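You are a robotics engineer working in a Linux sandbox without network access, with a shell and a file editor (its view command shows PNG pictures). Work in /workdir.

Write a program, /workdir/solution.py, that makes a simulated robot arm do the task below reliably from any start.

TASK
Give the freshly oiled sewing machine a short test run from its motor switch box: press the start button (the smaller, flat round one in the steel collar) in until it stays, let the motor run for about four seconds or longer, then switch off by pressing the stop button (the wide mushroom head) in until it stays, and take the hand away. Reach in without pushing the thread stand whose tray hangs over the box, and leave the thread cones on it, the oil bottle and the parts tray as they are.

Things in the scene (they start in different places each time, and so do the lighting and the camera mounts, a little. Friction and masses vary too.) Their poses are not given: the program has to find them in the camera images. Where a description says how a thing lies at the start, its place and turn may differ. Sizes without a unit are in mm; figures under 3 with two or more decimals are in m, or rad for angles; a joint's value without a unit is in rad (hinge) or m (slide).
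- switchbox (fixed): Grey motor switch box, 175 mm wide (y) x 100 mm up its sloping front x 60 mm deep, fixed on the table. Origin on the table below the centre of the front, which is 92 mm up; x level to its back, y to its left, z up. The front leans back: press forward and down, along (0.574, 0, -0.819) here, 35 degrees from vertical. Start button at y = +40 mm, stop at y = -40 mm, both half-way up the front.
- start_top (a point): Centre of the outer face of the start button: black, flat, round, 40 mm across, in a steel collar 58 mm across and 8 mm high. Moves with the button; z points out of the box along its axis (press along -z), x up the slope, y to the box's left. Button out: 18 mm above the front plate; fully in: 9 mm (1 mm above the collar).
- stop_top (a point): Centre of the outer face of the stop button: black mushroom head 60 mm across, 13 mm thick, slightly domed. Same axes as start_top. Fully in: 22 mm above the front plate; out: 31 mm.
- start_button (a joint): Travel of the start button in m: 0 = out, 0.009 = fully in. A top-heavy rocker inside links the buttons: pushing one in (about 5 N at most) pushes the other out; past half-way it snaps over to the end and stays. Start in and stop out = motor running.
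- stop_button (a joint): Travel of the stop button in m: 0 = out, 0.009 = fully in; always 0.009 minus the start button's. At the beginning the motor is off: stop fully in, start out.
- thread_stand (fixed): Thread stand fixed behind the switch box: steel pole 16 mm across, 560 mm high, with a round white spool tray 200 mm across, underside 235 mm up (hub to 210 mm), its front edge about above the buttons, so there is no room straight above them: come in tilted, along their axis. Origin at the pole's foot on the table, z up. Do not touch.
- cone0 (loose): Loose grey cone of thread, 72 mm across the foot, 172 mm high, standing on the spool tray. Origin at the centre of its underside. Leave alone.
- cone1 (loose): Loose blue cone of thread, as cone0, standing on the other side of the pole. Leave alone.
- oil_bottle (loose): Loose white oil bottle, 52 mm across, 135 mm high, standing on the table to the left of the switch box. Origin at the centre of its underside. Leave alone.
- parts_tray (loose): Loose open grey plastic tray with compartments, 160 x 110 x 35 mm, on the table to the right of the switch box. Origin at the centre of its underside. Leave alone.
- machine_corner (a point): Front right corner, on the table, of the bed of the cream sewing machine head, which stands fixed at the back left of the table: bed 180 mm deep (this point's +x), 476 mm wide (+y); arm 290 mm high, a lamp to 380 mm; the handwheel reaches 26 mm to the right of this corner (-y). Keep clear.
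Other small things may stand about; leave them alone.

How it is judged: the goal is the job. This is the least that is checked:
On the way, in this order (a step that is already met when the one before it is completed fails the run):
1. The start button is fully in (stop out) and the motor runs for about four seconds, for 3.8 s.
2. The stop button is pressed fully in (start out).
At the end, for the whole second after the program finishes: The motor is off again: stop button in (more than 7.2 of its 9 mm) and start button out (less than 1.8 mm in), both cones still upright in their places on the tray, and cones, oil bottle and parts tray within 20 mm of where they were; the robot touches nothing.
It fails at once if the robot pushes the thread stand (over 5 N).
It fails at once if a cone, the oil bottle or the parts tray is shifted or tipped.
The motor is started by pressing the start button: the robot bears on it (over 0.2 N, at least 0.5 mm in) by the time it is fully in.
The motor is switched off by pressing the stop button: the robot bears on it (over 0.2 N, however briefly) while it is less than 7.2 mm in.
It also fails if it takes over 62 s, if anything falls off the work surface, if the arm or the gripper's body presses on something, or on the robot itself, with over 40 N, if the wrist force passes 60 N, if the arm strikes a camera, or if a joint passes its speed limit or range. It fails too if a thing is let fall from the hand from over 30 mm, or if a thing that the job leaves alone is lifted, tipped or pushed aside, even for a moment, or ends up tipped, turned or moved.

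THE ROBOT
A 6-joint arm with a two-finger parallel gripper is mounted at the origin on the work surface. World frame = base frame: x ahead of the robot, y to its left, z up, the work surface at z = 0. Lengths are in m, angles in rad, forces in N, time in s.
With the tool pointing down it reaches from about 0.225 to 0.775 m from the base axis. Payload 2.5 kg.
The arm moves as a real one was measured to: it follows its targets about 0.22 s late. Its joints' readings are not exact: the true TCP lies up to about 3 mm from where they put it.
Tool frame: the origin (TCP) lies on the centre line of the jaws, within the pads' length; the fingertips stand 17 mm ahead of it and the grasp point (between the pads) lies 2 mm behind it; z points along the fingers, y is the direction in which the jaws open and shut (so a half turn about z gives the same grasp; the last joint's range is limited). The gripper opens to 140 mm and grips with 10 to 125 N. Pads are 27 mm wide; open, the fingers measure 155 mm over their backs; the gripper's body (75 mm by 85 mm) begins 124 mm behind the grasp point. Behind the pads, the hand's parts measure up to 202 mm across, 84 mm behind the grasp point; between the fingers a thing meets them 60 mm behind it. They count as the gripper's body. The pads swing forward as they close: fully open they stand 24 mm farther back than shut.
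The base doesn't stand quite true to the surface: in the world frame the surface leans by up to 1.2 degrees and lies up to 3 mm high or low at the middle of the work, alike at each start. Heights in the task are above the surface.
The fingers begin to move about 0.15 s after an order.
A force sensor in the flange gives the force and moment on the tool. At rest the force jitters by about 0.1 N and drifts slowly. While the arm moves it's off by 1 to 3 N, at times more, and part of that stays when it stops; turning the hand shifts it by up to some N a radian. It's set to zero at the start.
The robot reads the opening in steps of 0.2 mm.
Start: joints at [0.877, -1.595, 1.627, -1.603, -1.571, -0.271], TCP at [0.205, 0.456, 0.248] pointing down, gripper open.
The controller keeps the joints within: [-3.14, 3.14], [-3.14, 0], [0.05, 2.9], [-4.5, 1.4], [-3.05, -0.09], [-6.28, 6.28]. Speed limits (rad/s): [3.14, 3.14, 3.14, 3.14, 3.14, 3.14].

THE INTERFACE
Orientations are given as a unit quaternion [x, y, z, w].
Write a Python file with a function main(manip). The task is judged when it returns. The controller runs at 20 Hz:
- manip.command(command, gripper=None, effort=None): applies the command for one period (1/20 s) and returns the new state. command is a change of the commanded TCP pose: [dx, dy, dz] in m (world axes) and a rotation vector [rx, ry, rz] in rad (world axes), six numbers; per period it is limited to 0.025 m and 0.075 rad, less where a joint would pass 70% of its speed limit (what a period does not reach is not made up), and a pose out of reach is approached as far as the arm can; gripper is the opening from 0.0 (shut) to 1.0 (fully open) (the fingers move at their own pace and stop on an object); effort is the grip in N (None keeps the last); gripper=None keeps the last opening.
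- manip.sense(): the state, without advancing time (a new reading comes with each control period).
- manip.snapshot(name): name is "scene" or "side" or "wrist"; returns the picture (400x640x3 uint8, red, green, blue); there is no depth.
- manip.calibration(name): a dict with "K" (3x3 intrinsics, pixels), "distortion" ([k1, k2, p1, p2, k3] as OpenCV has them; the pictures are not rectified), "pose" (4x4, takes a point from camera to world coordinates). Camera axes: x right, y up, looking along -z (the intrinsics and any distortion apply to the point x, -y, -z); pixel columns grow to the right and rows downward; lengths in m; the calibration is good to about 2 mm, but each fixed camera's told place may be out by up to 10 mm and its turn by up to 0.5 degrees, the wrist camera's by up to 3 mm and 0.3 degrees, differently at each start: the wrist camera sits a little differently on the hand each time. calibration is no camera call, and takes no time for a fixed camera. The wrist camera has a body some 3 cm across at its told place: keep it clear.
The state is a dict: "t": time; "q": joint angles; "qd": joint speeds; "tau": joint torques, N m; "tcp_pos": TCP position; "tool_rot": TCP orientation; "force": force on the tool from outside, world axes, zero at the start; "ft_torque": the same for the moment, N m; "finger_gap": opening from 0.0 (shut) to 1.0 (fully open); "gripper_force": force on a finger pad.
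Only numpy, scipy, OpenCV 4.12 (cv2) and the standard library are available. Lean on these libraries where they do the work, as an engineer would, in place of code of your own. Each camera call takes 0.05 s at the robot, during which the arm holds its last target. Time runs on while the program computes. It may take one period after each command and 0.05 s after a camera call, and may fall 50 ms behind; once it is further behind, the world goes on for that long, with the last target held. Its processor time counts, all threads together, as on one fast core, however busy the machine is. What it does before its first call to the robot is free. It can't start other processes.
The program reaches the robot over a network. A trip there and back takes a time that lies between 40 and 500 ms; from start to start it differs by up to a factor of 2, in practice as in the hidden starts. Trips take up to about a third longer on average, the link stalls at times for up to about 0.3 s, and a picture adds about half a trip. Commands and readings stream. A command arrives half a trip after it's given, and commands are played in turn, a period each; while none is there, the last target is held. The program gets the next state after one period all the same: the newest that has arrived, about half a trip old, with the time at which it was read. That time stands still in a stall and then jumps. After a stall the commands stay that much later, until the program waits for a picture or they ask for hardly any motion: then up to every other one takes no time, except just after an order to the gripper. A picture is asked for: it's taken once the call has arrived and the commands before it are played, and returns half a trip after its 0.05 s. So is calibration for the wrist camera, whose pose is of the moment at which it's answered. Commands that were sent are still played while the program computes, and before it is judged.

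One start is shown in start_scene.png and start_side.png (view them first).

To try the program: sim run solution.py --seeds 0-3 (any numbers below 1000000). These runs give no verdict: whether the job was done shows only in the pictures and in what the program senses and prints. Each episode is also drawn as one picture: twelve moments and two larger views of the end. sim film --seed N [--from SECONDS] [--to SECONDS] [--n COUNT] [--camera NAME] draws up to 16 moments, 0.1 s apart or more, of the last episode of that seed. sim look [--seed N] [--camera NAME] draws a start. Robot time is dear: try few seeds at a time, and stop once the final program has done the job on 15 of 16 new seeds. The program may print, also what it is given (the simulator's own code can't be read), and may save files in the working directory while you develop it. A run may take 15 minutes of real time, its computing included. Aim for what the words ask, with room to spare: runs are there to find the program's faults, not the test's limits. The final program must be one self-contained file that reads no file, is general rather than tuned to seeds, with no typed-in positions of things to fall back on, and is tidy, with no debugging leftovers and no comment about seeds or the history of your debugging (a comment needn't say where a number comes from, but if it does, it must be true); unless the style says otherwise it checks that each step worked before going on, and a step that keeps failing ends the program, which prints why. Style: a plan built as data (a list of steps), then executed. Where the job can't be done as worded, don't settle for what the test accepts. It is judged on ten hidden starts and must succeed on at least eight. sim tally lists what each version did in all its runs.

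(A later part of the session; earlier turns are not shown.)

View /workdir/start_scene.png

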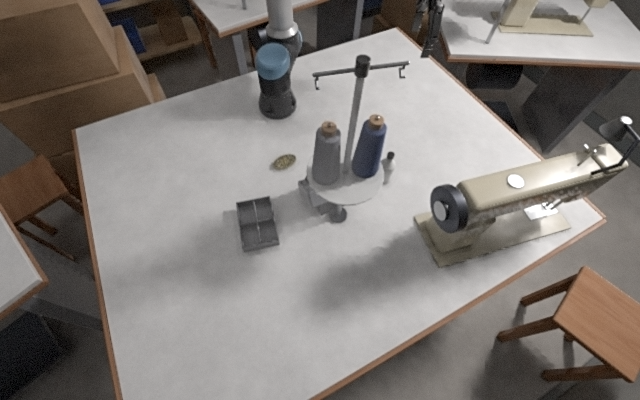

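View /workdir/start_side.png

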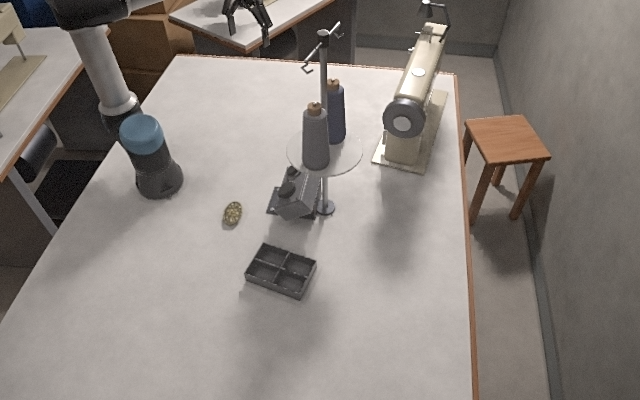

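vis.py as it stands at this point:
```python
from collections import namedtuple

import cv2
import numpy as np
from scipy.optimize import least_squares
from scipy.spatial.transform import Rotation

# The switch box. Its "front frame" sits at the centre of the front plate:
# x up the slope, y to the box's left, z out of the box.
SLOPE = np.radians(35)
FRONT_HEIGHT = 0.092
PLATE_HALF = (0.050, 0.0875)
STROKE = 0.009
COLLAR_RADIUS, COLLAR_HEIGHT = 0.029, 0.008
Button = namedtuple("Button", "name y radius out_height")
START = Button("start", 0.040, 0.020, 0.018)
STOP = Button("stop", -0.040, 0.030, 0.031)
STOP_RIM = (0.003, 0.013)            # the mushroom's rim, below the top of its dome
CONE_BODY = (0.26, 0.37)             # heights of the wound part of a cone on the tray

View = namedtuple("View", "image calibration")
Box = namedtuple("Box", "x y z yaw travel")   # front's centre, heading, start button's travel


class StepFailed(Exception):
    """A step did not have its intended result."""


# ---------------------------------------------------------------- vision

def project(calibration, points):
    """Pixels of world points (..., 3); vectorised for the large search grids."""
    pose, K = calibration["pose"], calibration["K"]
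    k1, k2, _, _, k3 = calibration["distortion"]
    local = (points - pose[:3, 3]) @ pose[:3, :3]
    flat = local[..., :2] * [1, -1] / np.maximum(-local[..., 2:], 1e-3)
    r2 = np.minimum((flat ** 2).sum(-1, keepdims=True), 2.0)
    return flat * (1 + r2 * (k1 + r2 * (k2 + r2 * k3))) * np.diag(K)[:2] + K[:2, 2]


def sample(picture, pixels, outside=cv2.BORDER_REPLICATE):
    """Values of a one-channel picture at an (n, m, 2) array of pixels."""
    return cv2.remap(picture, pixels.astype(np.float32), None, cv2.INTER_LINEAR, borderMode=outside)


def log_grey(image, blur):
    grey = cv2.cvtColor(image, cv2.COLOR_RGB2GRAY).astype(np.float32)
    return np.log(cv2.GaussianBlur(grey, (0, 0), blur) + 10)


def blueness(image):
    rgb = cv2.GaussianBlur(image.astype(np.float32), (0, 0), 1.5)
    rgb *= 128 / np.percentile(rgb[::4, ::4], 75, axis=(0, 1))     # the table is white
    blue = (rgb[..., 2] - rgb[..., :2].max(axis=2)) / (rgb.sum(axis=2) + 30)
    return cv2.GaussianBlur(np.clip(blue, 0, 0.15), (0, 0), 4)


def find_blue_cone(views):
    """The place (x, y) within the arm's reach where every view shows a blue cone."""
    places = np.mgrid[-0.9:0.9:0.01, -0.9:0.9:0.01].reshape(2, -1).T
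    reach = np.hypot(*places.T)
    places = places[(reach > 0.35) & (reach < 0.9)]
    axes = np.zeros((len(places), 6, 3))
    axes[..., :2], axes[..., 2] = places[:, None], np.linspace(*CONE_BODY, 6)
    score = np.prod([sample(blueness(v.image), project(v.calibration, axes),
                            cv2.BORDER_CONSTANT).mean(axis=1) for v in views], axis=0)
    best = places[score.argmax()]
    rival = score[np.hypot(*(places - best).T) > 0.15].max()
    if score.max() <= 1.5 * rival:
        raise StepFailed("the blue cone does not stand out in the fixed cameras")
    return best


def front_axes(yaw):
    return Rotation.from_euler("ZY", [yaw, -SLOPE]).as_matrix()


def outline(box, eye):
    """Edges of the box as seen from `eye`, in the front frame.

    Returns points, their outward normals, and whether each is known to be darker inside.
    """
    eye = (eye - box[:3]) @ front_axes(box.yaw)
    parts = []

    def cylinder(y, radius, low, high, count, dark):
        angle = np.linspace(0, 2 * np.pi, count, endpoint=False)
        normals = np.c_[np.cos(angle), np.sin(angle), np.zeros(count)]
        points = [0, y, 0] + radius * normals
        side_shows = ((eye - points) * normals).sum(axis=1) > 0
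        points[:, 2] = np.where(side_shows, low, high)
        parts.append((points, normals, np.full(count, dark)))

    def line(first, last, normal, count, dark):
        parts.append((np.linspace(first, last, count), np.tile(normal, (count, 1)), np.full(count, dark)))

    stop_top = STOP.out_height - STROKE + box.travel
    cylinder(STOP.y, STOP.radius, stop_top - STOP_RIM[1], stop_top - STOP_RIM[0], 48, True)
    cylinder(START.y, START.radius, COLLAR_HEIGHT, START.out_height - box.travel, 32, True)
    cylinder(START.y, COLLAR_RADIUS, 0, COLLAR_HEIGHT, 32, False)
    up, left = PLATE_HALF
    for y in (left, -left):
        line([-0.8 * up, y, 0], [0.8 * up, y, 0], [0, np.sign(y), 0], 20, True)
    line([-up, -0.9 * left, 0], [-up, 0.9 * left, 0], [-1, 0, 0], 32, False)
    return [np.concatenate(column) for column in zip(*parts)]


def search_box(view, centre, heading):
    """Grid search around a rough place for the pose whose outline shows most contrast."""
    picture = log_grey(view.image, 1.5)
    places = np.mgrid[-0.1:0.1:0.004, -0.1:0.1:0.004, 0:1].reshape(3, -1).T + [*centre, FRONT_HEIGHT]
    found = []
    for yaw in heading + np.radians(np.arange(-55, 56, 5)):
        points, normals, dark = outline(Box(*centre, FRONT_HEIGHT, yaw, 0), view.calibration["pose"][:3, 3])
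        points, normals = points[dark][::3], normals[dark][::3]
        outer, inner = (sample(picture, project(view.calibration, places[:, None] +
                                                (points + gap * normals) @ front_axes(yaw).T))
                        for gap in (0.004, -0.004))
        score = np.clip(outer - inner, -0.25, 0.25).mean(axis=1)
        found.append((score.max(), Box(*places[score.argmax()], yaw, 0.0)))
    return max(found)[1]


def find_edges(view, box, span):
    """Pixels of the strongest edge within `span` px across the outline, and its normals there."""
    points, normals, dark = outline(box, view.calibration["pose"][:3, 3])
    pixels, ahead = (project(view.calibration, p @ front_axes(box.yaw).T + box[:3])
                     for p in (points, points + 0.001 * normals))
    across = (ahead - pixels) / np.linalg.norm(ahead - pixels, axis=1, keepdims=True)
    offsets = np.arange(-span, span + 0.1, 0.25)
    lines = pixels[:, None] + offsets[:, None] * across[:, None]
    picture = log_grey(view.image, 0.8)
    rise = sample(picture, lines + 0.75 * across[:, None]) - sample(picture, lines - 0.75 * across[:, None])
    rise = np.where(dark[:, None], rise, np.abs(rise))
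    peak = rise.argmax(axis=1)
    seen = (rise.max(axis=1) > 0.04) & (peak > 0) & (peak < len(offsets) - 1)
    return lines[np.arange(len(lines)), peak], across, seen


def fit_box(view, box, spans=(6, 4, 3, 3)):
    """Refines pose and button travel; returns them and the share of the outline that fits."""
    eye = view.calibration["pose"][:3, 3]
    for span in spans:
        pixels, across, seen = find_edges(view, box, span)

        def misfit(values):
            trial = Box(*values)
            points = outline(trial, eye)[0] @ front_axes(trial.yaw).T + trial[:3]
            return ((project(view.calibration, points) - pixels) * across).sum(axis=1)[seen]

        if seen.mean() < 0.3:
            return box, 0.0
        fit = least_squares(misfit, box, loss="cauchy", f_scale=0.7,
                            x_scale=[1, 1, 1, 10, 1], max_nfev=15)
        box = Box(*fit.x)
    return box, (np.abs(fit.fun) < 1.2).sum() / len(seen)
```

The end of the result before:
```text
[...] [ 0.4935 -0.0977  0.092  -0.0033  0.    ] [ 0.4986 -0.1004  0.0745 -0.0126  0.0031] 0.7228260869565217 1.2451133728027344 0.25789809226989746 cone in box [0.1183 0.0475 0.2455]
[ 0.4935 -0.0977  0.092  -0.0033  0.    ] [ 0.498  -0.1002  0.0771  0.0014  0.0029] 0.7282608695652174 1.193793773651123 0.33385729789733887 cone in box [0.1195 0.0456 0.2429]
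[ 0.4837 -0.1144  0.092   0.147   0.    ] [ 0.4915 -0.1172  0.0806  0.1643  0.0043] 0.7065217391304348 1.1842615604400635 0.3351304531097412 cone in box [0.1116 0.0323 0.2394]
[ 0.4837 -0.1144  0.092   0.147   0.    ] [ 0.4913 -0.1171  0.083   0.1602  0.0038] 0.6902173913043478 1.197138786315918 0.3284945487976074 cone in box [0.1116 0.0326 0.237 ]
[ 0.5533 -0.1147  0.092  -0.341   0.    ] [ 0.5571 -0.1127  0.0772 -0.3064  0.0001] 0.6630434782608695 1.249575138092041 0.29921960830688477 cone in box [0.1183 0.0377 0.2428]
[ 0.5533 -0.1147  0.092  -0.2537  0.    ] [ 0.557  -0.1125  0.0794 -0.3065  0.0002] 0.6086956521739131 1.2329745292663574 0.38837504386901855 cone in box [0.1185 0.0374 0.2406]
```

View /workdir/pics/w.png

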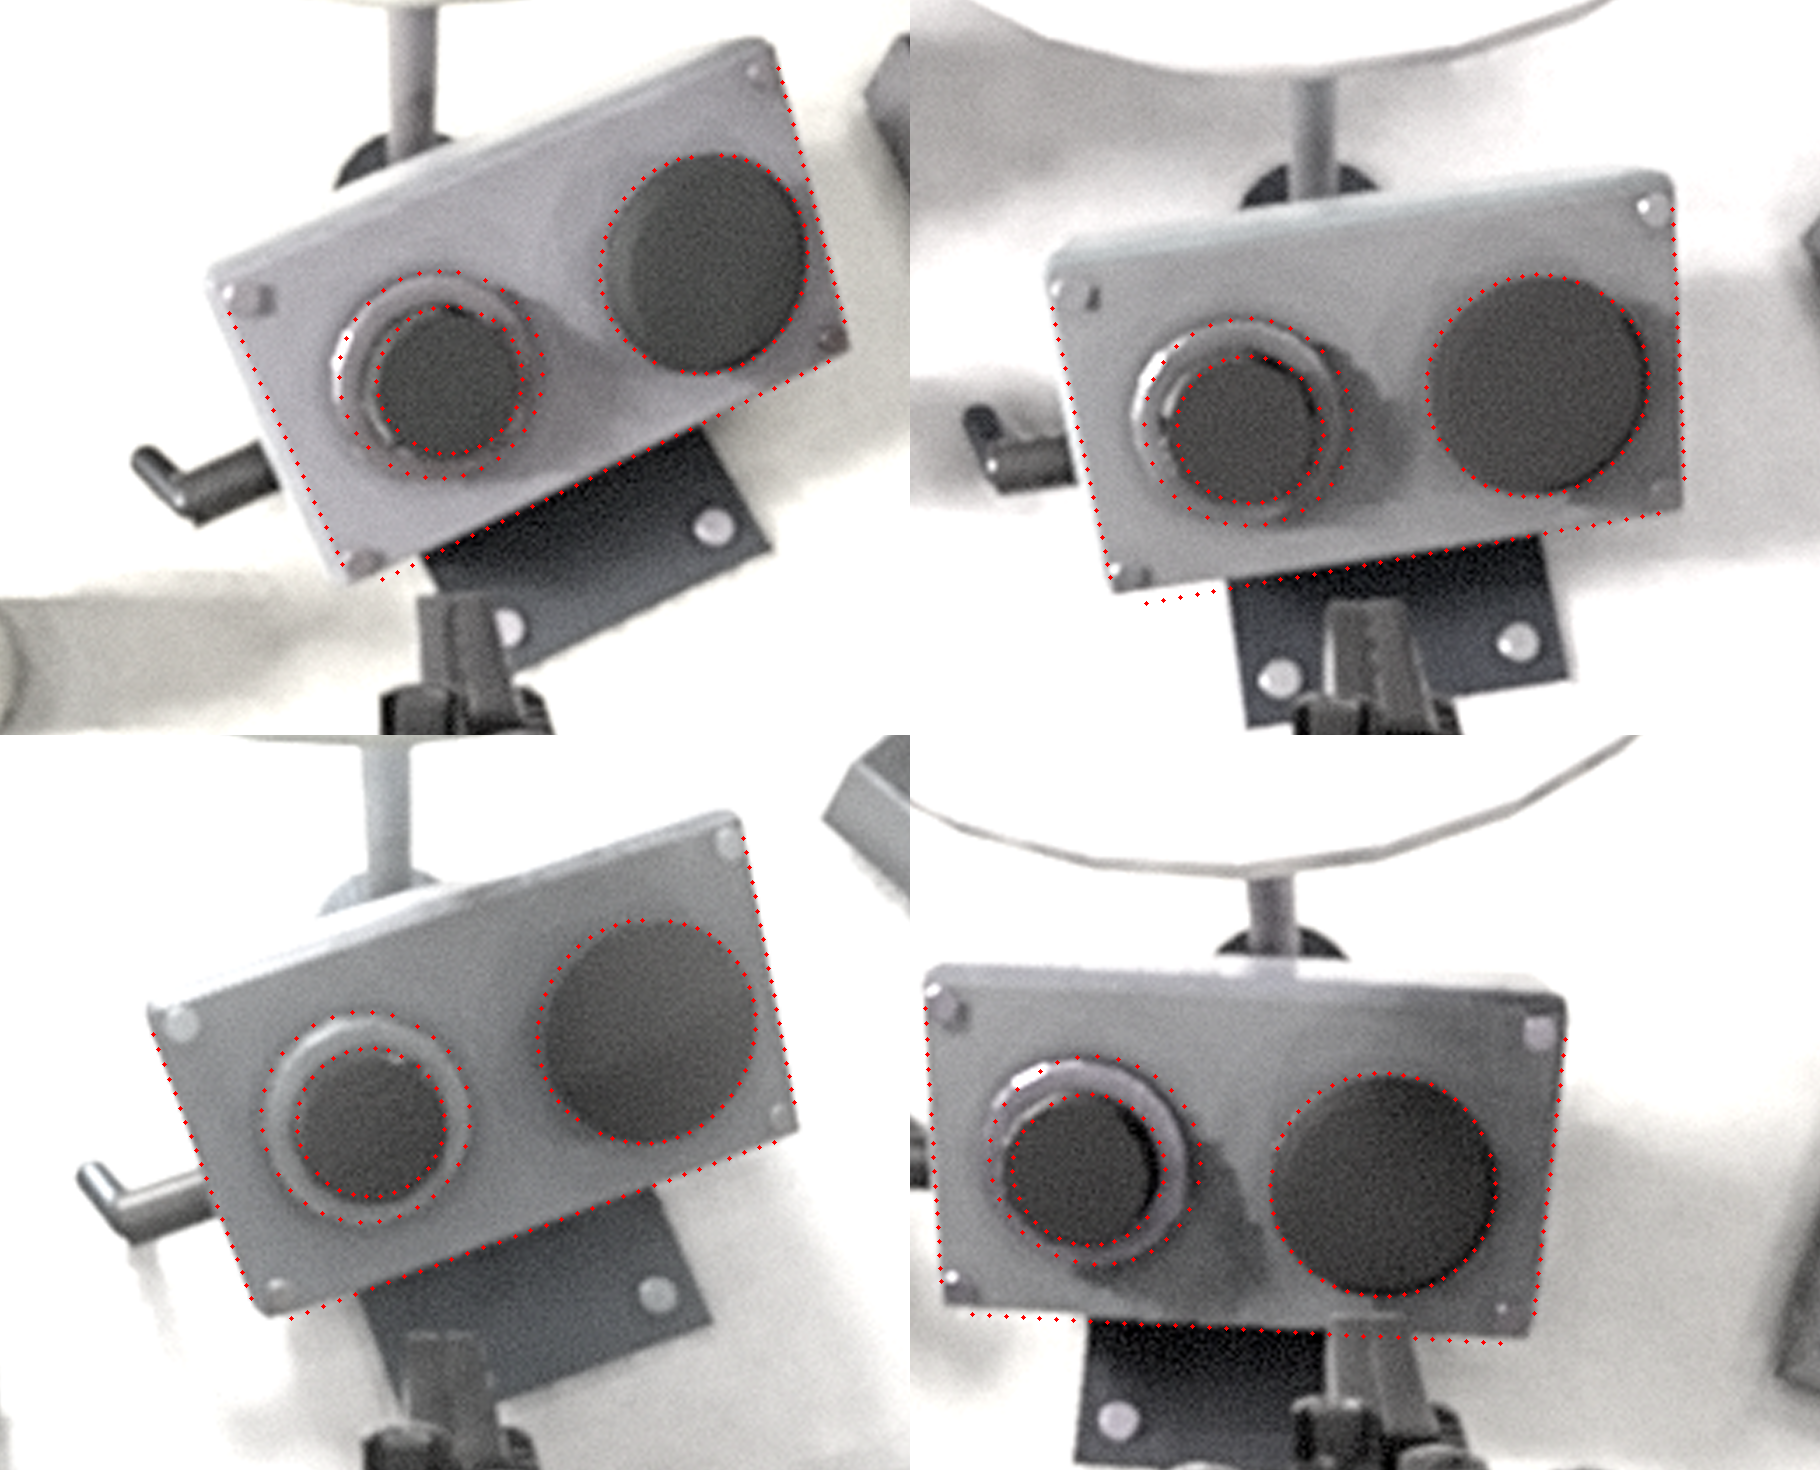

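```bash
cd /workdir; cat > t2.py <<'E'
import pickle,glob,time,sys
from vis import *
np.set_printoptions(precision=4,suppress=True,linewidth=170)
names='x y z yaw pitch roll Lw Rw bot edgeh rstop rstart rcol ystart ystop'.split()
def model(p,eye,trav=0):
    R=Rotation.from_euler('ZYX',[p[3],-SLOPE+p[4],p[5]]).as_matrix(); e=(eye-p[:3])@R; P=[]
    def cyl(y,r,lo,hi,n,d):
        a=np.linspace(0,2*np.pi,n,endpoint=False);N=np.c_[np.cos(a),np.sin(a),0*a];q=[0,y,0]+r*N
        q[:,2]=np.where(((e-q)*N).sum(1)>0,lo,hi);P.append((q,N,np.full(n,d)))
    def line(a,b,N,n,d):P.append((np.linspace(a,b,n),np.tile(N,(n,1)),np.full(n,d)))
    cyl(p[14],p[10],.009+trav,.019+trav,60,True);cyl(p[13],p[11],.008,.018-trav,40,True);cyl(p[13],p[12],0,.006,40,False)
    line([-.04,p[6],p[9]],[.04,p[6],p[9]],[0,1,0],20,True);line([-.04,-p[7],p[9]],[.04,-p[7],p[9]],[0,-1,0],20,True)
    line([-p[8],-.078,p[9]],[-p[8],.078,p[9]],[-1,0,0],40,False)
    q,N,d=[np.concatenate(c) for c in zip(*P)];return q@R.T+p[:3],N@R.T,d
def edges(v,p,span,trav):
    q,N,d=model(p,v.calibration['pose'][:3,3],trav);a=project(v.calibration,q);n=project(v.calibration,q+.001*N)-a;n/=np.linalg.norm(n,axis=1,keepdims=True)
    o=np.arange(-span,span+.1,.125);L=a[:,None]+o[:,None]*n[:,None]
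    g=cv2.GaussianBlur(cv2.cvtColor(v.image,cv2.COLOR_RGB2GRAY).astype(np.float32),(0,0),.8)
    r=sample(g,L+.75*n[:,None])-sample(g,L-.75*n[:,None]);r=np.where(d[:,None],r,abs(r));k=r.argmax(1)
    return L[np.arange(len(L)),k],n,(r.max(1)>3)&(k>0)&(k<len(o)-1)
def bundle(V,B,travs=None):
    travs=travs or [0]*len(V)
    p=np.r_[B[:4],0,0,.085,.085,.05,0,.03,.02,.029,.04,-.04];p0=p.copy()
    w=np.r_[0,0,0,0,1,1,10,10,10,30,10,10,10,10,10.]
    for span in(7,5,3,3,2.5):
        E=[edges(v,p,span,t) for v,t in zip(V,travs)]
        f=lambda p:np.concatenate([((project(v.calibration,model(p,v.calibration['pose'][:3,3],t)[0])-e[0])*e[1]).sum(1)[e[2]] for v,e,t in zip(V,E,travs)]+[(p-p0)*w,[(p[13]+p[14])*1e3]])
        s=least_squares(f,p,loss='cauchy',f_scale=.7,x_scale='jac');p=s.x
    return p,np.median(abs(s.fun))
if __name__=='__main__':
  fs=sorted(glob.glob('d/w_*.pkl'));print(names)
  for i in (0,1,2,4):
    b,out,_,_=pickle.load(open(fs[i],'rb'))
    az=np.arctan2(b[1],b[0])-0.09; r=np.hypot(*b[:2])-.09
    V=[View(im,c) for c,im,s in out]
    B=search_box(V[1],r*np.array([np.cos(az),np.sin(az)]),az);B,_=fit_box(V[1],B)
    print(*bundle(V,B))
E
python3 t2.py
```

```text
['x', 'y', 'z', 'yaw', 'pitch', 'roll', 'Lw', 'Rw', 'bot', 'edgeh', 'rstop', 'rstart', 'rcol', 'ystart', 'ystop']
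[ 0.4455 -0.145   0.0964  0.2127 -0.0194  0.0217  0.0859  0.0894  0.0499 -0.0092  0.0283  0.0185  0.0275  0.0393 -0.0396] 0.340264749798277
[ 0.4939 -0.0986  0.0913 -0.0117 -0.0898 -0.037   0.086   0.0845  0.0528 -0.006   0.0287  0.0203  0.0256  0.0395 -0.0394] 0.33795123802479404
[ 0.4987 -0.2112  0.0986  0.1552 -0.1081 -0.0418  0.1834 -0.0071  0.061  -0.0185  0.0285  0.0204  0.026   0.1358  0.0566] 0.2978351155835593
[ 0.5506 -0.1116  0.0976 -0.3085 -0.0505 -0.0029  0.0862  0.0852  0.0523 -0.0108  0.0282  0.0194  0.0248  0.039  -0.039 ] 0.35590449410552993
```

```bash
cd /workdir; sed -i 's/line(\[-0.8 \* up, y, 0\], \[0.8 \* up, y, 0\]/line([-0.8 * up, y, -.008], [0.8 * up, y, -.008]/; s/line(\[-up, -0.9 \* left, 0\], \[-up, 0.9 \* left, 0\]/line([-up, -0.9 * left, -.008], [-up, 0.9 * left, -.008]/' vis.py
cat vis.py > probe3.py; cat >> probe3.py <<'E'
import pickle,time
R=Rotation
def tool(yaw,tilt): return R.from_euler('ZYX',[yaw,-tilt,np.pi])
def main(m):
    np.set_printoptions(precision=4,suppress=True)
    s=m.sense(); P=[s['tcp_pos'].copy(),R.from_quat(s['tool_rot'])]
    fixed=[View(m.snapshot(n),m.calibration(n)) for n in('scene','side')]; b=find_blue_cone(fixed); print(b)
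    def move(p,r,T):
        p=p-.017*r.as_matrix()[:,2]
        p0,r0=P; n=int(T*20); rv=(r*r0.inv()).as_rotvec()
        cy=lambda p:np.array([np.hypot(p[0],p[1]),np.arctan2(p[1],p[0]),p[2]])
        for i in range(1,n+1):
            u=i/n;u=u*u*(3-2*u); k=cy(p0)+(cy(p)-cy(p0))*u
            pp=np.array([k[0]*np.cos(k[1]),k[0]*np.sin(k[1]),k[2]]); rr=R.from_rotvec(rv*u)*r0
            m.command(np.r_[pp-P[0],(rr*P[1].inv()).as_rotvec()],gripper=0.,effort=60); P[:]=pp,rr
    out=[];logs=[]
    def look():
        for i in range(10): m.command(np.zeros(6))
        im=m.snapshot('wrist');c=m.calibration('wrist');out.append((im,c));return View(im,c)
    az=np.arctan2(b[1],b[0])-0.07; r=np.hypot(*b[:2])-.115
    pol=lambda r,a,z:np.array([r*np.cos(a),r*np.sin(a),z])
    move(pol(r-.13,az+.7,.25),tool(az+.7,.2),1.5)
    move(pol(r-.13,az,.23),tool(az,.43),1.7); v=look()
    B,q=fit_box(v,search_box(v,pol(r,az,0)[:2],az));print(np.array(B),q)
    assert q>.4
    Bs=[]
    def vp(y):
        move(B[:3]+R.from_euler('z',B.yaw).apply([-.085,y,.05]),tool(B.yaw,.43),1.2)
        b2,q=fit_box(look(),B);print(np.array(b2),q);return b2
    Bs=[vp(-.06),vp(.06),vp(0)];B=Box(*np.mean(Bs,0));A=front_axes(B.yaw);n=A[:,2]
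    for bt in(START,STOP):
        top=B[:3]+A@[0,bt.y,bt.out_height];move(top+.013*n,tool(B.yaw,SLOPE),1.3)
        F=[m.command(np.zeros(6))['force'] for i in range(22)];f0=np.mean(F[-5:],0);L=[]
        def st(d):
            s=m.command(np.r_[-n*d,0,0,0]);P[0]=P[0]-n*d
            L.append((s['t'],(top-P[0])@n+.017,(top-s['tcp_pos'])@n+.017,*((s['force']-f0)@A)));return L[-1][-1]
        for i in range(260):
            if st(.000125)>9:break
        for i in range(16):st(0)
        for i in range(30):st(-.0004)
        logs.append(np.array(L));vp(0)
    print(m.sense()['t'])
    pickle.dump((b,[tuple(f) for f in fixed],out,logs,tuple(B)),open('d/x_%d.pkl'%(time.time()*1000),'wb'))
E
sim run probe3.py --seeds 0,1,4 || sim run probe3.py --seeds 0-2; python3 -c "import matplotlib"
```

```text
seed 0: stopped at 23.12 s: the force at the wrist passed 60 N (23.12 s, 0.54 s of it while the program computed)
  peaks (forces smoothed over 0.04 s; joint_speed as a share of its limit): {'wrist_N': 61.07, 'joint_speed': 0.3}
  printed:
    [ 0.55 -0.08]
    [ 0.4355 -0.1114  0.0825 -0.1639 -0.002 ] 0.8260869565217391
    [ 0.4342 -0.1098  0.085  -0.1712 -0.0031] 0.6630434782608695
    [ 0.4345 -0.113   0.0863 -0.1659 -0.0039] 0.7282608695652174
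    [ 0.4342 -0.1112  0.0863 -0.1687 -0.0033] 0.7391304347826086
seed 1: stopped at 23.06 s: the force at the wrist passed 60 N (23.06 s, 0.53 s of it while the program computed)
  peaks (forces smoothed over 0.04 s; joint_speed as a share of its limit): {'wrist_N': 60.26, 'joint_speed': 0.26}
  printed:
    [ 0.6  -0.06]
    [ 0.4873 -0.1175  0.0883  0.155   0.0031] 0.7228260869565217
    [ 0.4857 -0.1175  0.0874  0.1492 -0.0005] 0.7771739130434783
    [ 0.4858 -0.118   0.091   0.1549  0.004 ] 0.6358695652173914
    [ 0.4864 -0.1181  0.0878  0.1484 -0.0027] 0.7608695652173914
seed 4: stopped at 20.77 s: the force at the wrist passed 60 N (20.77 s, 0.53 s of it while the program computed)
  peaks (forces smoothed over 0.04 s; joint_speed as a share of its limit): {'wrist_N': 60.2, 'joint_speed': 0.29}
  printed:
    [ 0.61 -0.18]
    [ 0.4917 -0.1941  0.0818 -0.288  -0.0012] 0.782608695652174
    [ 0.4907 -0.1918  0.0856 -0.2874 -0.0014] 0.782608695652174
    [ 0.4908 -0.1953  0.0854 -0.2867 -0.003 ] 0.6739130434782609
    [ 0.4908 -0.1933  0.0854 -0.2875 -0.0027] 0.7336956521739131
seed 0 drawn, picture: /workdir/pics/film_15_0.png
seed 1 drawn, picture: /workdir/pics/film_15_1.png
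seed 4 drawn, picture: /workdir/pics/film_15_4.png
3 run
Traceback (most recent call last):
  File "<string>", line 1, in <module>
    import matplotlib
ModuleNotFoundError: No module named 'matplotlib'
```

```bash
cd /workdir; python3 - <<'E'
s=open('probe3.py').read()
s=s.replace("""        for i in range(260):
            if st(.000125)>9:break
        for i in range(16):st(0)
        for i in range(30):st(-.0004)
""","""        for i in range(260):
            if st(.000125)>1.5:break
        c=L[-1][2]
        while L[-1][1]<c+.0068: st(.000125)
        for k in range(8):
            for i in range(14):f=st(0)
            if f>6:break
            st(.0004)
        for i in range(30):st(-.0004)
""").replace("Bs=[vp(-.06),vp(.06),vp(0)]","Bs=[vp(-.06),vp(.06),vp(0)]").replace(";return L[-1][-1]",";\n            if len(L)%2==0: print('%.2f cmd %.2f act %.2f F %.1f %.1f %.1f'%(*(np.array(L[-1])*[1,1e3,1e3,1,1,1]),))\n            return L[-1][-1]").replace("top+.013*n","top+.012*n")
open('probe3.py','w').write(s)
E
sim run probe3.py --seeds 0
```

```text
seed 0: ran (48.18 s, 0.53 s of it while the program computed)
  peaks (forces smoothed over 0.04 s; joint_speed as a share of its limit): {'wrist_N': 10.24, 'joint_speed': 0.3}
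  printed:
    [ 0.55 -0.08]
    [ 0.4355 -0.1114  0.0825 -0.1639 -0.002 ] 0.8260869565217391
    [ 0.4342 -0.1098  0.085  -0.1712 -0.0031] 0.6630434782608695
    [ 0.4345 -0.113   0.0863 -0.1659 -0.0039] 0.7282608695652174
    [ 0.4342 -0.1112  0.0864 -0.1676 -0.0035] 0.75
    14.78 cmd -11.75 act -12.00 F -0.1 0.0 -0.3
    14.88 cmd -11.50 act -12.00 F -0.3 -0.0 -0.1
    14.97 cmd -11.25 act -12.00 F -0.1 -0.1 0.0
    15.04 cmd -11.00 act -11.98 F -0.3 -0.0 -0.1
    15.12 cmd -10.75 act -11.90 F -0.2 0.0 0.1
    15.28 cmd -10.50 act -11.61 F 0.1 -0.0 -0.1
    15.36 cmd -10.25 act -11.46 F -0.0 -0.3 -0.2
    15.44 cmd -10.00 act -11.27 F -0.2 -0.2 -0.0
    15.57 cmd -9.75 act -10.97 F -0.0 -0.3 -0.2
    15.68 cmd -9.50 act -10.69 F 0.4 0.1 -0.6
    15.78 cmd -9.25 act -10.44 F 0.3 0.2 -0.6
    15.84 cmd -9.00 act -10.29 F -0.1 0.2 -0.5
    15.93 cmd -8.75 act -10.06 F 0.2 0.5 -0.3
    16.08 cmd -8.50 act -9.69 F 0.1 0.1 -0.4
    16.15 cmd -8.25 act -9.52 F -0.1 0.3 -0.3
    16.27 cmd -8.00 act -9.20 F 0.1 0.3 -0.1
    16.38 cmd -7.75 act -8.95 F -0.3 -0.0 -0.0
    16.40 cmd -7.50 act -8.90 F -0.3 0.0 0.1
    16.55 cmd -7.25 act -8.52 F -0.0 0.6 -0.1
    16.67 cmd -7.00 act -8.23 F 0.0 0.5 -0.2
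    16.77 cmd -6.75 act -7.95 F -0.1 0.5 -0.3
    16.88 cmd -6.50 act -7.69 F 0.3 0.3 -0.4
    16.98 cmd -6.25 act -7.46 F -0.0 0.1 -0.4
    17.04 cmd -6.00 act -7.29 F 0.1 -0.0 0.1
    17.15 cmd -5.75 act -7.02 F -0.0 -0.0 -0.1
    17.27 cmd -5.50 act -6.73 F 0.1 0.2 -0.4
    17.38 cmd -5.25 act -6.44 F 0.4 -0.1 -0.5
    17.48 cmd -5.00 act -6.19 F -0.1 -0.3 -0.6
    17.57 cmd -4.75 act -5.98 F -0.5 -0.2 -0.9
    17.63 cmd -4.50 act -5.81 F -0.4 -0.2 -0.8
    17.77 cmd -4.25 act -5.46 F -0.3 0.1 -0.4
    17.88 cmd -4.00 act -5.21 F -0.5 0.1 -0.5
    17.98 cmd -3.75 act -4.96 F -0.2 0.2 -0.1
    18.07 cmd -3.50 act -4.70 F 0.3 0.3 -0.3
    18.18 cmd -3.25 act -4.46 F 0.2 0.3 -0.7
    18.28 cmd -3.00 act -4.19 F 0.2 0.2 -0.7
    18.38 cmd -2.75 act -3.96 F 0.1 0.1 -0.2
    18.48 cmd -2.50 act -3.72 F -1.0 0.1 3.2
    18.56 cmd -2.25 act -3.54 F -1.0 0.1 3.5
    18.68 cmd -2.00 act -3.23 F -0.9 0.4 3.2
    18.73 cmd -1.75 act -3.11 F -0.8 0.5 3.0
    18.84 cmd -1.50 act -2.83 F -1.2 0.2 2.6
    18.98 cmd -1.25 act -2.50 F -0.8 -0.2 2.4
    19.07 cmd -1.00 act -2.25 F -0.3 -0.4 2.0
    19.15 cmd -0.75 act -2.06 F -0.1 0.0 1.8
    19.27 cmd -0.50 act -1.74 F -0.4 0.2 1.9
    19.38 cmd -0.25 act -1.49 F -0.8 0.0 1.6
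    19.47 cmd 0.00 act -1.26 F -0.5 -0.0 1.6
    19.57 cmd 0.25 act -1.02 F 0.2 0.0 1.3
    19.68 cmd 0.50 act -0.72 F 0.1 0.4 1.2
    19.77 cmd 0.75 act -0.51 F 0.3 0.3 1.0
    19.85 cmd 1.00 act -0.30 F 0.1 0.1 0.9
    19.95 cmd 1.25 act -0.05 F 0.2 0.0 0.9
    20.07 cmd 1.50 act 0.26 F 0.5 0.5 0.6
    20.16 cmd 1.75 act 0.48 F 0.6 0.4 0.3
    20.28 cmd 2.00 act 0.79 F 0.3 -0.1 0.2
    20.38 cmd 2.25 act 1.03 F 0.4 0.0 -0.2
    20.47 cmd 2.50 act 1.27 F 0.5 0.1 -0.4
    20.57 cmd 2.75 act 1.52 F 0.5 0.2 -0.5
    20.68 cmd 3.00 act 1.81 F 0.8 0.2 -0.6
    20.76 cmd 3.13 act 2.00 F 0.8 0.4 -0.6
    20.84 cmd 3.13 act 2.21 F 0.7 0.1 -0.4
    20.94 cmd 3.13 act 2.46 F 0.3 0.1 -0.4
    21.03 cmd 3.13 act 2.69 F 0.4 0.4 -0.3
    21.18 cmd 3.13 act 2.97 F 0.3 0.2 0.0
    21.25 cmd 3.13 act 3.04 F 0.4 0.3 -0.2
    21.38 cmd 3.13 act 3.10 F 0.6 0.3 0.3
    21.46 cmd 3.53 act 3.11 F 0.2 0.7 -0.2
    21.58 cmd 3.53 act 3.12 F 0.2 0.4 -0.2
    21.67 cmd 3.53 act 3.12 F 0.4 0.5 -0.2
    21.77 cmd 3.53 act 3.17 F 0.6 0.9 -0.0
    21.88 cmd 3.53 act 3.34 F 0.2 0.3 -0.3
    21.98 cmd 3.53 act 3.45 F 0.4 0.6 0.2
    22.07 cmd 3.53 act 3.49 F 0.3 0.5 0.0
    22.15 cmd 3.53 act 3.50 F 0.1 0.6 0.2
    22.15 cmd 3.93 act 3.50 F 0.1 0.6 0.2
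    22.38 cmd 3.93 act 3.53 F 0.5 0.4 0.0
    22.48 cmd 3.93 act 3.52 F 0.5 0.4 0.1
    22.52 cmd 3.93 act 3.53 F 0.3 0.5 -0.0
    22.68 cmd 3.93 act 3.68 F 0.4 0.5 -0.2
    22.75 cmd 3.93 act 3.77 F 0.4 0.6 -0.4
    22.88 cmd 3.93 act 3.87 F 0.3 0.8 0.0
    22.96 cmd 4.33 act 3.90 F 0.1 0.8 0.1
    23.07 cmd 4.33 act 3.92 F 0.2 0.4 -0.0
    23.15 cmd 4.33 act 3.92 F 0.3 0.6 -0.2
    23.26 cmd 4.33 act 3.96 F 0.4 0.5 -0.1
    23.38 cmd 4.33 act 4.16 F 0.3 0.5 -0.3
    23.46 cmd 4.33 act 4.23 F 0.5 0.5 0.0
    23.56 cmd 4.33 act 4.28 F 0.5 0.5 -0.1
    23.63 cmd 4.33 act 4.31 F 0.4 0.3 -0.2
    23.78 cmd 4.73 act 4.32 F 0.6 0.4 -0.0
    23.88 cmd 4.73 act 4.32 F 0.3 0.5 -0.2
    23.98 cmd 4.73 act 4.33 F 0.2 0.2 -0.1
    24.06 cmd 4.73 act 4.44 F 0.2 0.3 -0.4
    24.06 cmd 4.73 act 4.44 F 0.2 0.3 -0.4
    24.06 cmd 4.73 act 4.44 F 0.2 0.3 -0.4
    24.34 cmd 4.73 act 4.70 F 0.6 -0.1 -0.4
    24.48 cmd 5.13 act 4.72 F 0.4 0.2 -0.3
    24.57 cmd 5.13 act 4.72 F 0.5 0.2 -0.5
    24.68 cmd 5.13 act 4.72 F 0.9 0.2 -0.5
    24.78 cmd 5.13 act 4.75 F 0.3 0.3 -0.2
    24.82 cmd 5.13 act 4.80 F 0.3 0.2 -0.3
    24.91 cmd 5.13 act 4.94 F 0.3 0.2 -0.1
    25.07 cmd 5.13 act 5.08 F 0.5 0.1 -0.4
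    25.17 cmd 5.13 act 5.10 F 0.3 0.2 -0.5
    25.25 cmd 5.53 act 5.11 F 0.5 0.0 -0.5
    25.37 cmd 5.53 act 5.12 F 0.3 0.2 -0.4
    25.46 cmd 5.53 act 5.12 F -0.0 0.2 -0.3
    25.58 cmd 5.53 act 5.28 F 0.4 0.2 0.2
    25.68 cmd 5.53 act 5.37 F -1.2 0.7 4.7
    25.77 cmd 5.53 act 5.40 F -1.7 1.0 7.5
    25.78 cmd 5.53 act 5.40 F -1.7 1.1 7.6
    25.98 cmd 5.13 act 5.42 F -2.4 1.1 9.5
    26.07 cmd 4.33 act 5.42 F -2.4 1.0 9.4
    26.15 cmd 3.53 act 5.42 F -2.6 0.8 9.6
    26.28 cmd 2.73 act 5.39 F -2.0 0.8 7.0
    26.33 cmd 1.93 act 5.29 F -0.3 0.1 2.0
    26.48 cmd 1.13 act 4.61 F 0.4 -0.2 -0.2
    26.56 cmd 0.33 act 4.09 F 0.2 0.4 -0.4
    26.65 cmd -0.47 act 3.41 F 0.1 -0.2 -0.6
    26.77 cmd -1.27 act 2.44 F 0.0 -0.1 -0.8
    26.87 cmd -2.07 act 1.71 F -0.2 -0.4 -0.6
    26.92 cmd -2.87 act 1.32 F 0.0 -0.2 -0.9
    26.92 cmd -3.67 act 1.32 F 0.0 -0.2 -0.9
    27.14 cmd -4.47 act -0.48 F 0.2 -0.0 -1.2
    27.28 cmd -5.27 act -1.27 F 0.3 0.5 -1.2
    27.38 cmd -6.07 act -1.59 F 0.3 0.3 -1.3
    [ 0.4334 -0.1108  0.0866 -0.1708  0.0063] 0.7065217391304348
    32.26 cmd -11.75 act -12.00 F -0.1 0.0 -0.1
    32.36 cmd -11.50 act -12.00 F 0.1 0.0 -0.2
    32.48 cmd -11.25 act -11.99 F -0.0 -0.1 0.1
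    32.58 cmd -11.00 act -11.93 F -0.0 -0.1 -0.1
    32.67 cmd -10.75 act -11.82 F 0.0 -0.3 -0.2
    32.78 cmd -10.50 act -11.60 F -0.0 -0.4 0.4
    32.86 cmd -10.25 act -11.43 F -0.4 -0.1 0.4
    32.97 cmd -10.00 act -11.18 F -0.3 -0.4 0.4
    33.08 cmd -9.75 act -10.89 F -0.0 -0.2 0.5
    33.17 cmd -9.50 act -10.66 F -0.0 -0.1 0.3
    33.28 cmd -9.25 act -10.40 F -0.2 -0.1 0.3
    33.37 cmd -9.00 act -10.19 F 0.1 -0.2 0.4
    33.45 cmd -8.75 act -9.98 F -0.1 0.2 0.4
    33.58 cmd -8.50 act -9.66 F -0.2 0.2 -0.0
    33.67 cmd -8.25 act -9.42 F -0.0 0.0 0.0
    33.73 cmd -8.00 act -9.27 F -0.4 0.2 0.1
    33.83 cmd -7.75 act -9.02 F -0.0 0.0 -0.1
    33.95 cmd -7.50 act -8.73 F -0.2 -0.3 0.4
    34.05 cmd -7.25 act -8.48 F -0.2 -0.3 0.2
    34.17 cmd -7.00 act -8.19 F -0.4 -0.4 0.0
    34.26 cmd -6.75 act -7.98 F -0.2 -0.4 0.4
    34.38 cmd -6.50 act -7.68 F 0.0 -0.4 0.1
    34.39 cmd -6.25 act -7.66 F -0.1 -0.4 0.0
    34.52 cmd -6.00 act -7.33 F 0.2 -0.3 0.4
    34.63 cmd -5.75 act -7.06 F -0.0 -0.2 0.3
    34.71 cmd -5.50 act -6.89 F 0.1 -0.2 0.4
    34.87 cmd -5.25 act -6.59 F 0.1 -0.1 0.3
    34.97 cmd -5.00 act -6.37 F 0.1 -0.3 -0.1
    35.08 cmd -4.75 act -6.12 F 0.0 -0.2 0.0
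    35.17 cmd -4.50 act -5.89 F -0.4 -0.1 -0.1
    35.26 cmd -4.25 act -5.66 F -0.1 -0.5 0.0
    35.38 cmd -4.00 act -5.37 F -0.1 -0.3 -0.2
    35.46 cmd -3.75 act -5.17 F -0.5 -0.3 1.3
    35.55 cmd -3.50 act -4.99 F -1.2 0.1 3.7
    35.67 cmd -3.25 act -4.69 F -1.0 -0.1 3.2
    35.74 cmd -3.00 act -4.52 F -1.4 -0.2 3.1
    35.88 cmd -2.75 act -4.16 F -1.3 -0.4 3.4
    35.98 cmd -2.50 act -3.93 F -0.9 -0.5 3.2
    36.08 cmd -2.25 act -3.66 F -0.6 -0.2 3.3
    36.11 cmd -2.00 act -3.60 F -0.8 -0.2 3.1
    36.27 cmd -1.75 act -3.20 F -0.6 -0.2 2.7
    36.33 cmd -1.50 act -3.03 F -0.6 -0.1 2.4
    36.48 cmd -1.25 act -2.67 F -0.4 -0.1 1.9
    36.55 cmd -1.00 act -2.48 F -0.4 -0.1 1.9
    36.63 cmd -0.75 act -2.27 F -0.6 -0.1 2.1
    36.76 cmd -0.50 act -1.96 F -0.5 -0.3 1.7
    36.83 cmd -0.25 act -1.77 F -0.4 -0.2 1.7
    36.98 cmd 0.00 act -1.41 F -0.2 -0.2 1.4
    37.08 cmd 0.25 act -1.16 F -0.2 -0.5 0.8
    37.16 cmd 0.50 act -0.94 F -0.0 -0.4 0.9
    37.26 cmd 0.75 act -0.69 F 0.4 -0.7 0.7
    37.38 cmd 1.00 act -0.39 F 0.5 -0.7 0.1
    37.46 cmd 1.25 act -0.17 F 0.4 -0.7 0.3
    37.58 cmd 1.50 act 0.13 F 0.1 -0.7 0.1
    37.67 cmd 1.75 act 0.38 F 0.1 -0.8 0.2
    37.76 cmd 1.75 act 0.58 F 0.1 -0.8 0.3
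    37.83 cmd 1.75 act 0.78 F 0.1 -0.6 0.2
    37.95 cmd 1.75 act 1.06 F 0.2 -0.4 0.4
    38.08 cmd 1.75 act 1.38 F -0.3 -0.3 0.3
    38.17 cmd 1.75 act 1.57 F -0.1 -0.9 -0.1
    38.28 cmd 1.75 act 1.68 F 0.0 -0.6 -0.3
    38.31 cmd 1.75 act 1.69 F 0.1 -0.8 -0.3
    38.43 cmd 2.15 act 1.73 F 0.3 -0.8 0.0
    38.57 cmd 2.15 act 1.74 F 0.3 -0.6 -0.0
    38.67 cmd 2.15 act 1.75 F 0.1 -0.6 -0.0
    38.74 cmd 2.15 act 1.79 F -0.0 -0.6 -0.0
    38.81 cmd 2.15 act 1.91 F 0.0 -0.7 -0.2
    38.92 cmd 2.15 act 2.05 F 0.1 -0.7 -0.1
    39.01 cmd 2.15 act 2.10 F 0.2 -0.7 -0.2
    39.16 cmd 2.55 act 2.14 F 0.0 -0.5 -0.2
    39.27 cmd 2.55 act 2.14 F -0.1 -0.3 -0.2
    39.34 cmd 2.55 act 2.15 F 0.3 -0.5 -0.2
    39.48 cmd 2.55 act 2.17 F 0.0 -0.2 0.1
    39.57 cmd 2.55 act 2.32 F -0.2 -0.2 -0.3
    39.67 cmd 2.55 act 2.45 F 0.1 -0.1 0.1
    39.78 cmd 2.55 act 2.51 F -0.1 -0.3 0.0
    39.88 cmd 2.55 act 2.53 F -0.0 -0.0 0.0
    39.98 cmd 2.95 act 2.54 F 0.1 -0.1 -0.0
    40.08 cmd 2.95 act 2.55 F 0.0 -0.2 0.0
    40.15 cmd 2.95 act 2.55 F -0.2 0.0 -0.0
    40.27 cmd 2.95 act 2.71 F 0.2 -0.2 0.0
    40.35 cmd 2.95 act 2.81 F 0.1 -0.3 -0.2
    40.48 cmd 2.95 act 2.90 F -0.0 -0.2 0.2
    40.58 cmd 2.95 act 2.93 F 0.4 0.1 0.1
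    40.66 cmd 3.35 act 2.94 F 0.4 -0.1 0.0
    40.73 cmd 3.35 act 2.95 F 0.1 -0.1 0.3
    40.88 cmd 3.35 act 2.95 F -0.1 0.1 0.6
    40.97 cmd 3.35 act 3.01 F -0.0 0.1 0.1
    41.08 cmd 3.35 act 3.18 F -0.1 0.1 0.2
    41.15 cmd 3.35 act 3.26 F 0.1 0.2 0.4
    41.27 cmd 3.35 act 3.32 F 0.0 0.1 0.1
    41.35 cmd 3.35 act 3.33 F -0.0 -0.1 -0.2
    41.45 cmd 3.75 act 3.34 F 0.3 -0.1 0.1
    41.56 cmd 3.75 act 3.35 F 0.0 0.1 0.1
    41.67 cmd 3.75 act 3.36 F 0.0 -0.1 -0.1
    41.77 cmd 3.75 act 3.48 F -0.1 0.2 0.2
    41.86 cmd 3.75 act 3.61 F -0.1 -0.2 0.1
    41.95 cmd 3.75 act 3.68 F 0.1 -0.2 -0.2
    42.08 cmd 3.75 act 3.73 F -0.1 0.2 -0.1
    42.18 cmd 4.15 act 3.74 F 0.1 -0.2 -0.1
    42.27 cmd 4.15 act 3.75 F 0.2 0.1 -0.1
    42.36 cmd 4.15 act 3.75 F 0.0 -0.3 -0.3
    42.48 cmd 4.15 act 3.78 F 0.2 -0.2 -0.3
    42.55 cmd 4.15 act 3.90 F -0.0 -0.1 1.2
    42.65 cmd 4.15 act 3.98 F -1.0 0.2 4.1
    42.77 cmd 4.15 act 4.02 F -1.5 0.8 6.0
    42.82 cmd 4.15 act 4.02 F -1.7 1.2 6.3
    42.94 cmd 3.35 act 4.03 F -2.0 1.3 7.1
    43.06 cmd 2.55 act 4.04 F -1.9 1.1 7.2
    43.18 cmd 1.75 act 4.02 F -1.8 1.1 6.2
    43.27 cmd 0.95 act 3.81 F 0.1 -0.2 0.1
    43.33 cmd 0.15 act 3.61 F 0.0 0.0 -0.4
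    43.41 cmd -0.65 act 3.14 F -0.5 0.3 -0.4
    43.56 cmd -1.45 act 2.09 F -0.2 0.2 -0.3
    43.68 cmd -2.25 act 1.22 F -0.6 -0.1 0.0
    43.77 cmd -3.05 act 0.55 F -0.1 -0.0 -0.2
    43.83 cmd -3.85 act 0.11 F -0.2 0.1 -0.3
    43.88 cmd -4.65 act -0.22 F -0.2 -0.4 -0.7
    44.08 cmd -5.45 act -1.86 F -0.3 -0.8 -0.7
    44.17 cmd -6.25 act -2.56 F -0.0 0.1 -0.7
    44.27 cmd -7.05 act -3.19 F -0.4 -0.4 -0.8
    44.35 cmd -7.85 act -3.79 F -1.0 -0.5 -0.8
    [ 0.4339 -0.1108  0.0863 -0.1704 -0.0036] 0.7391304347826086
    46.7833
seed 0 drawn, picture: /workdir/pics/film_16_0.png
1 run
```

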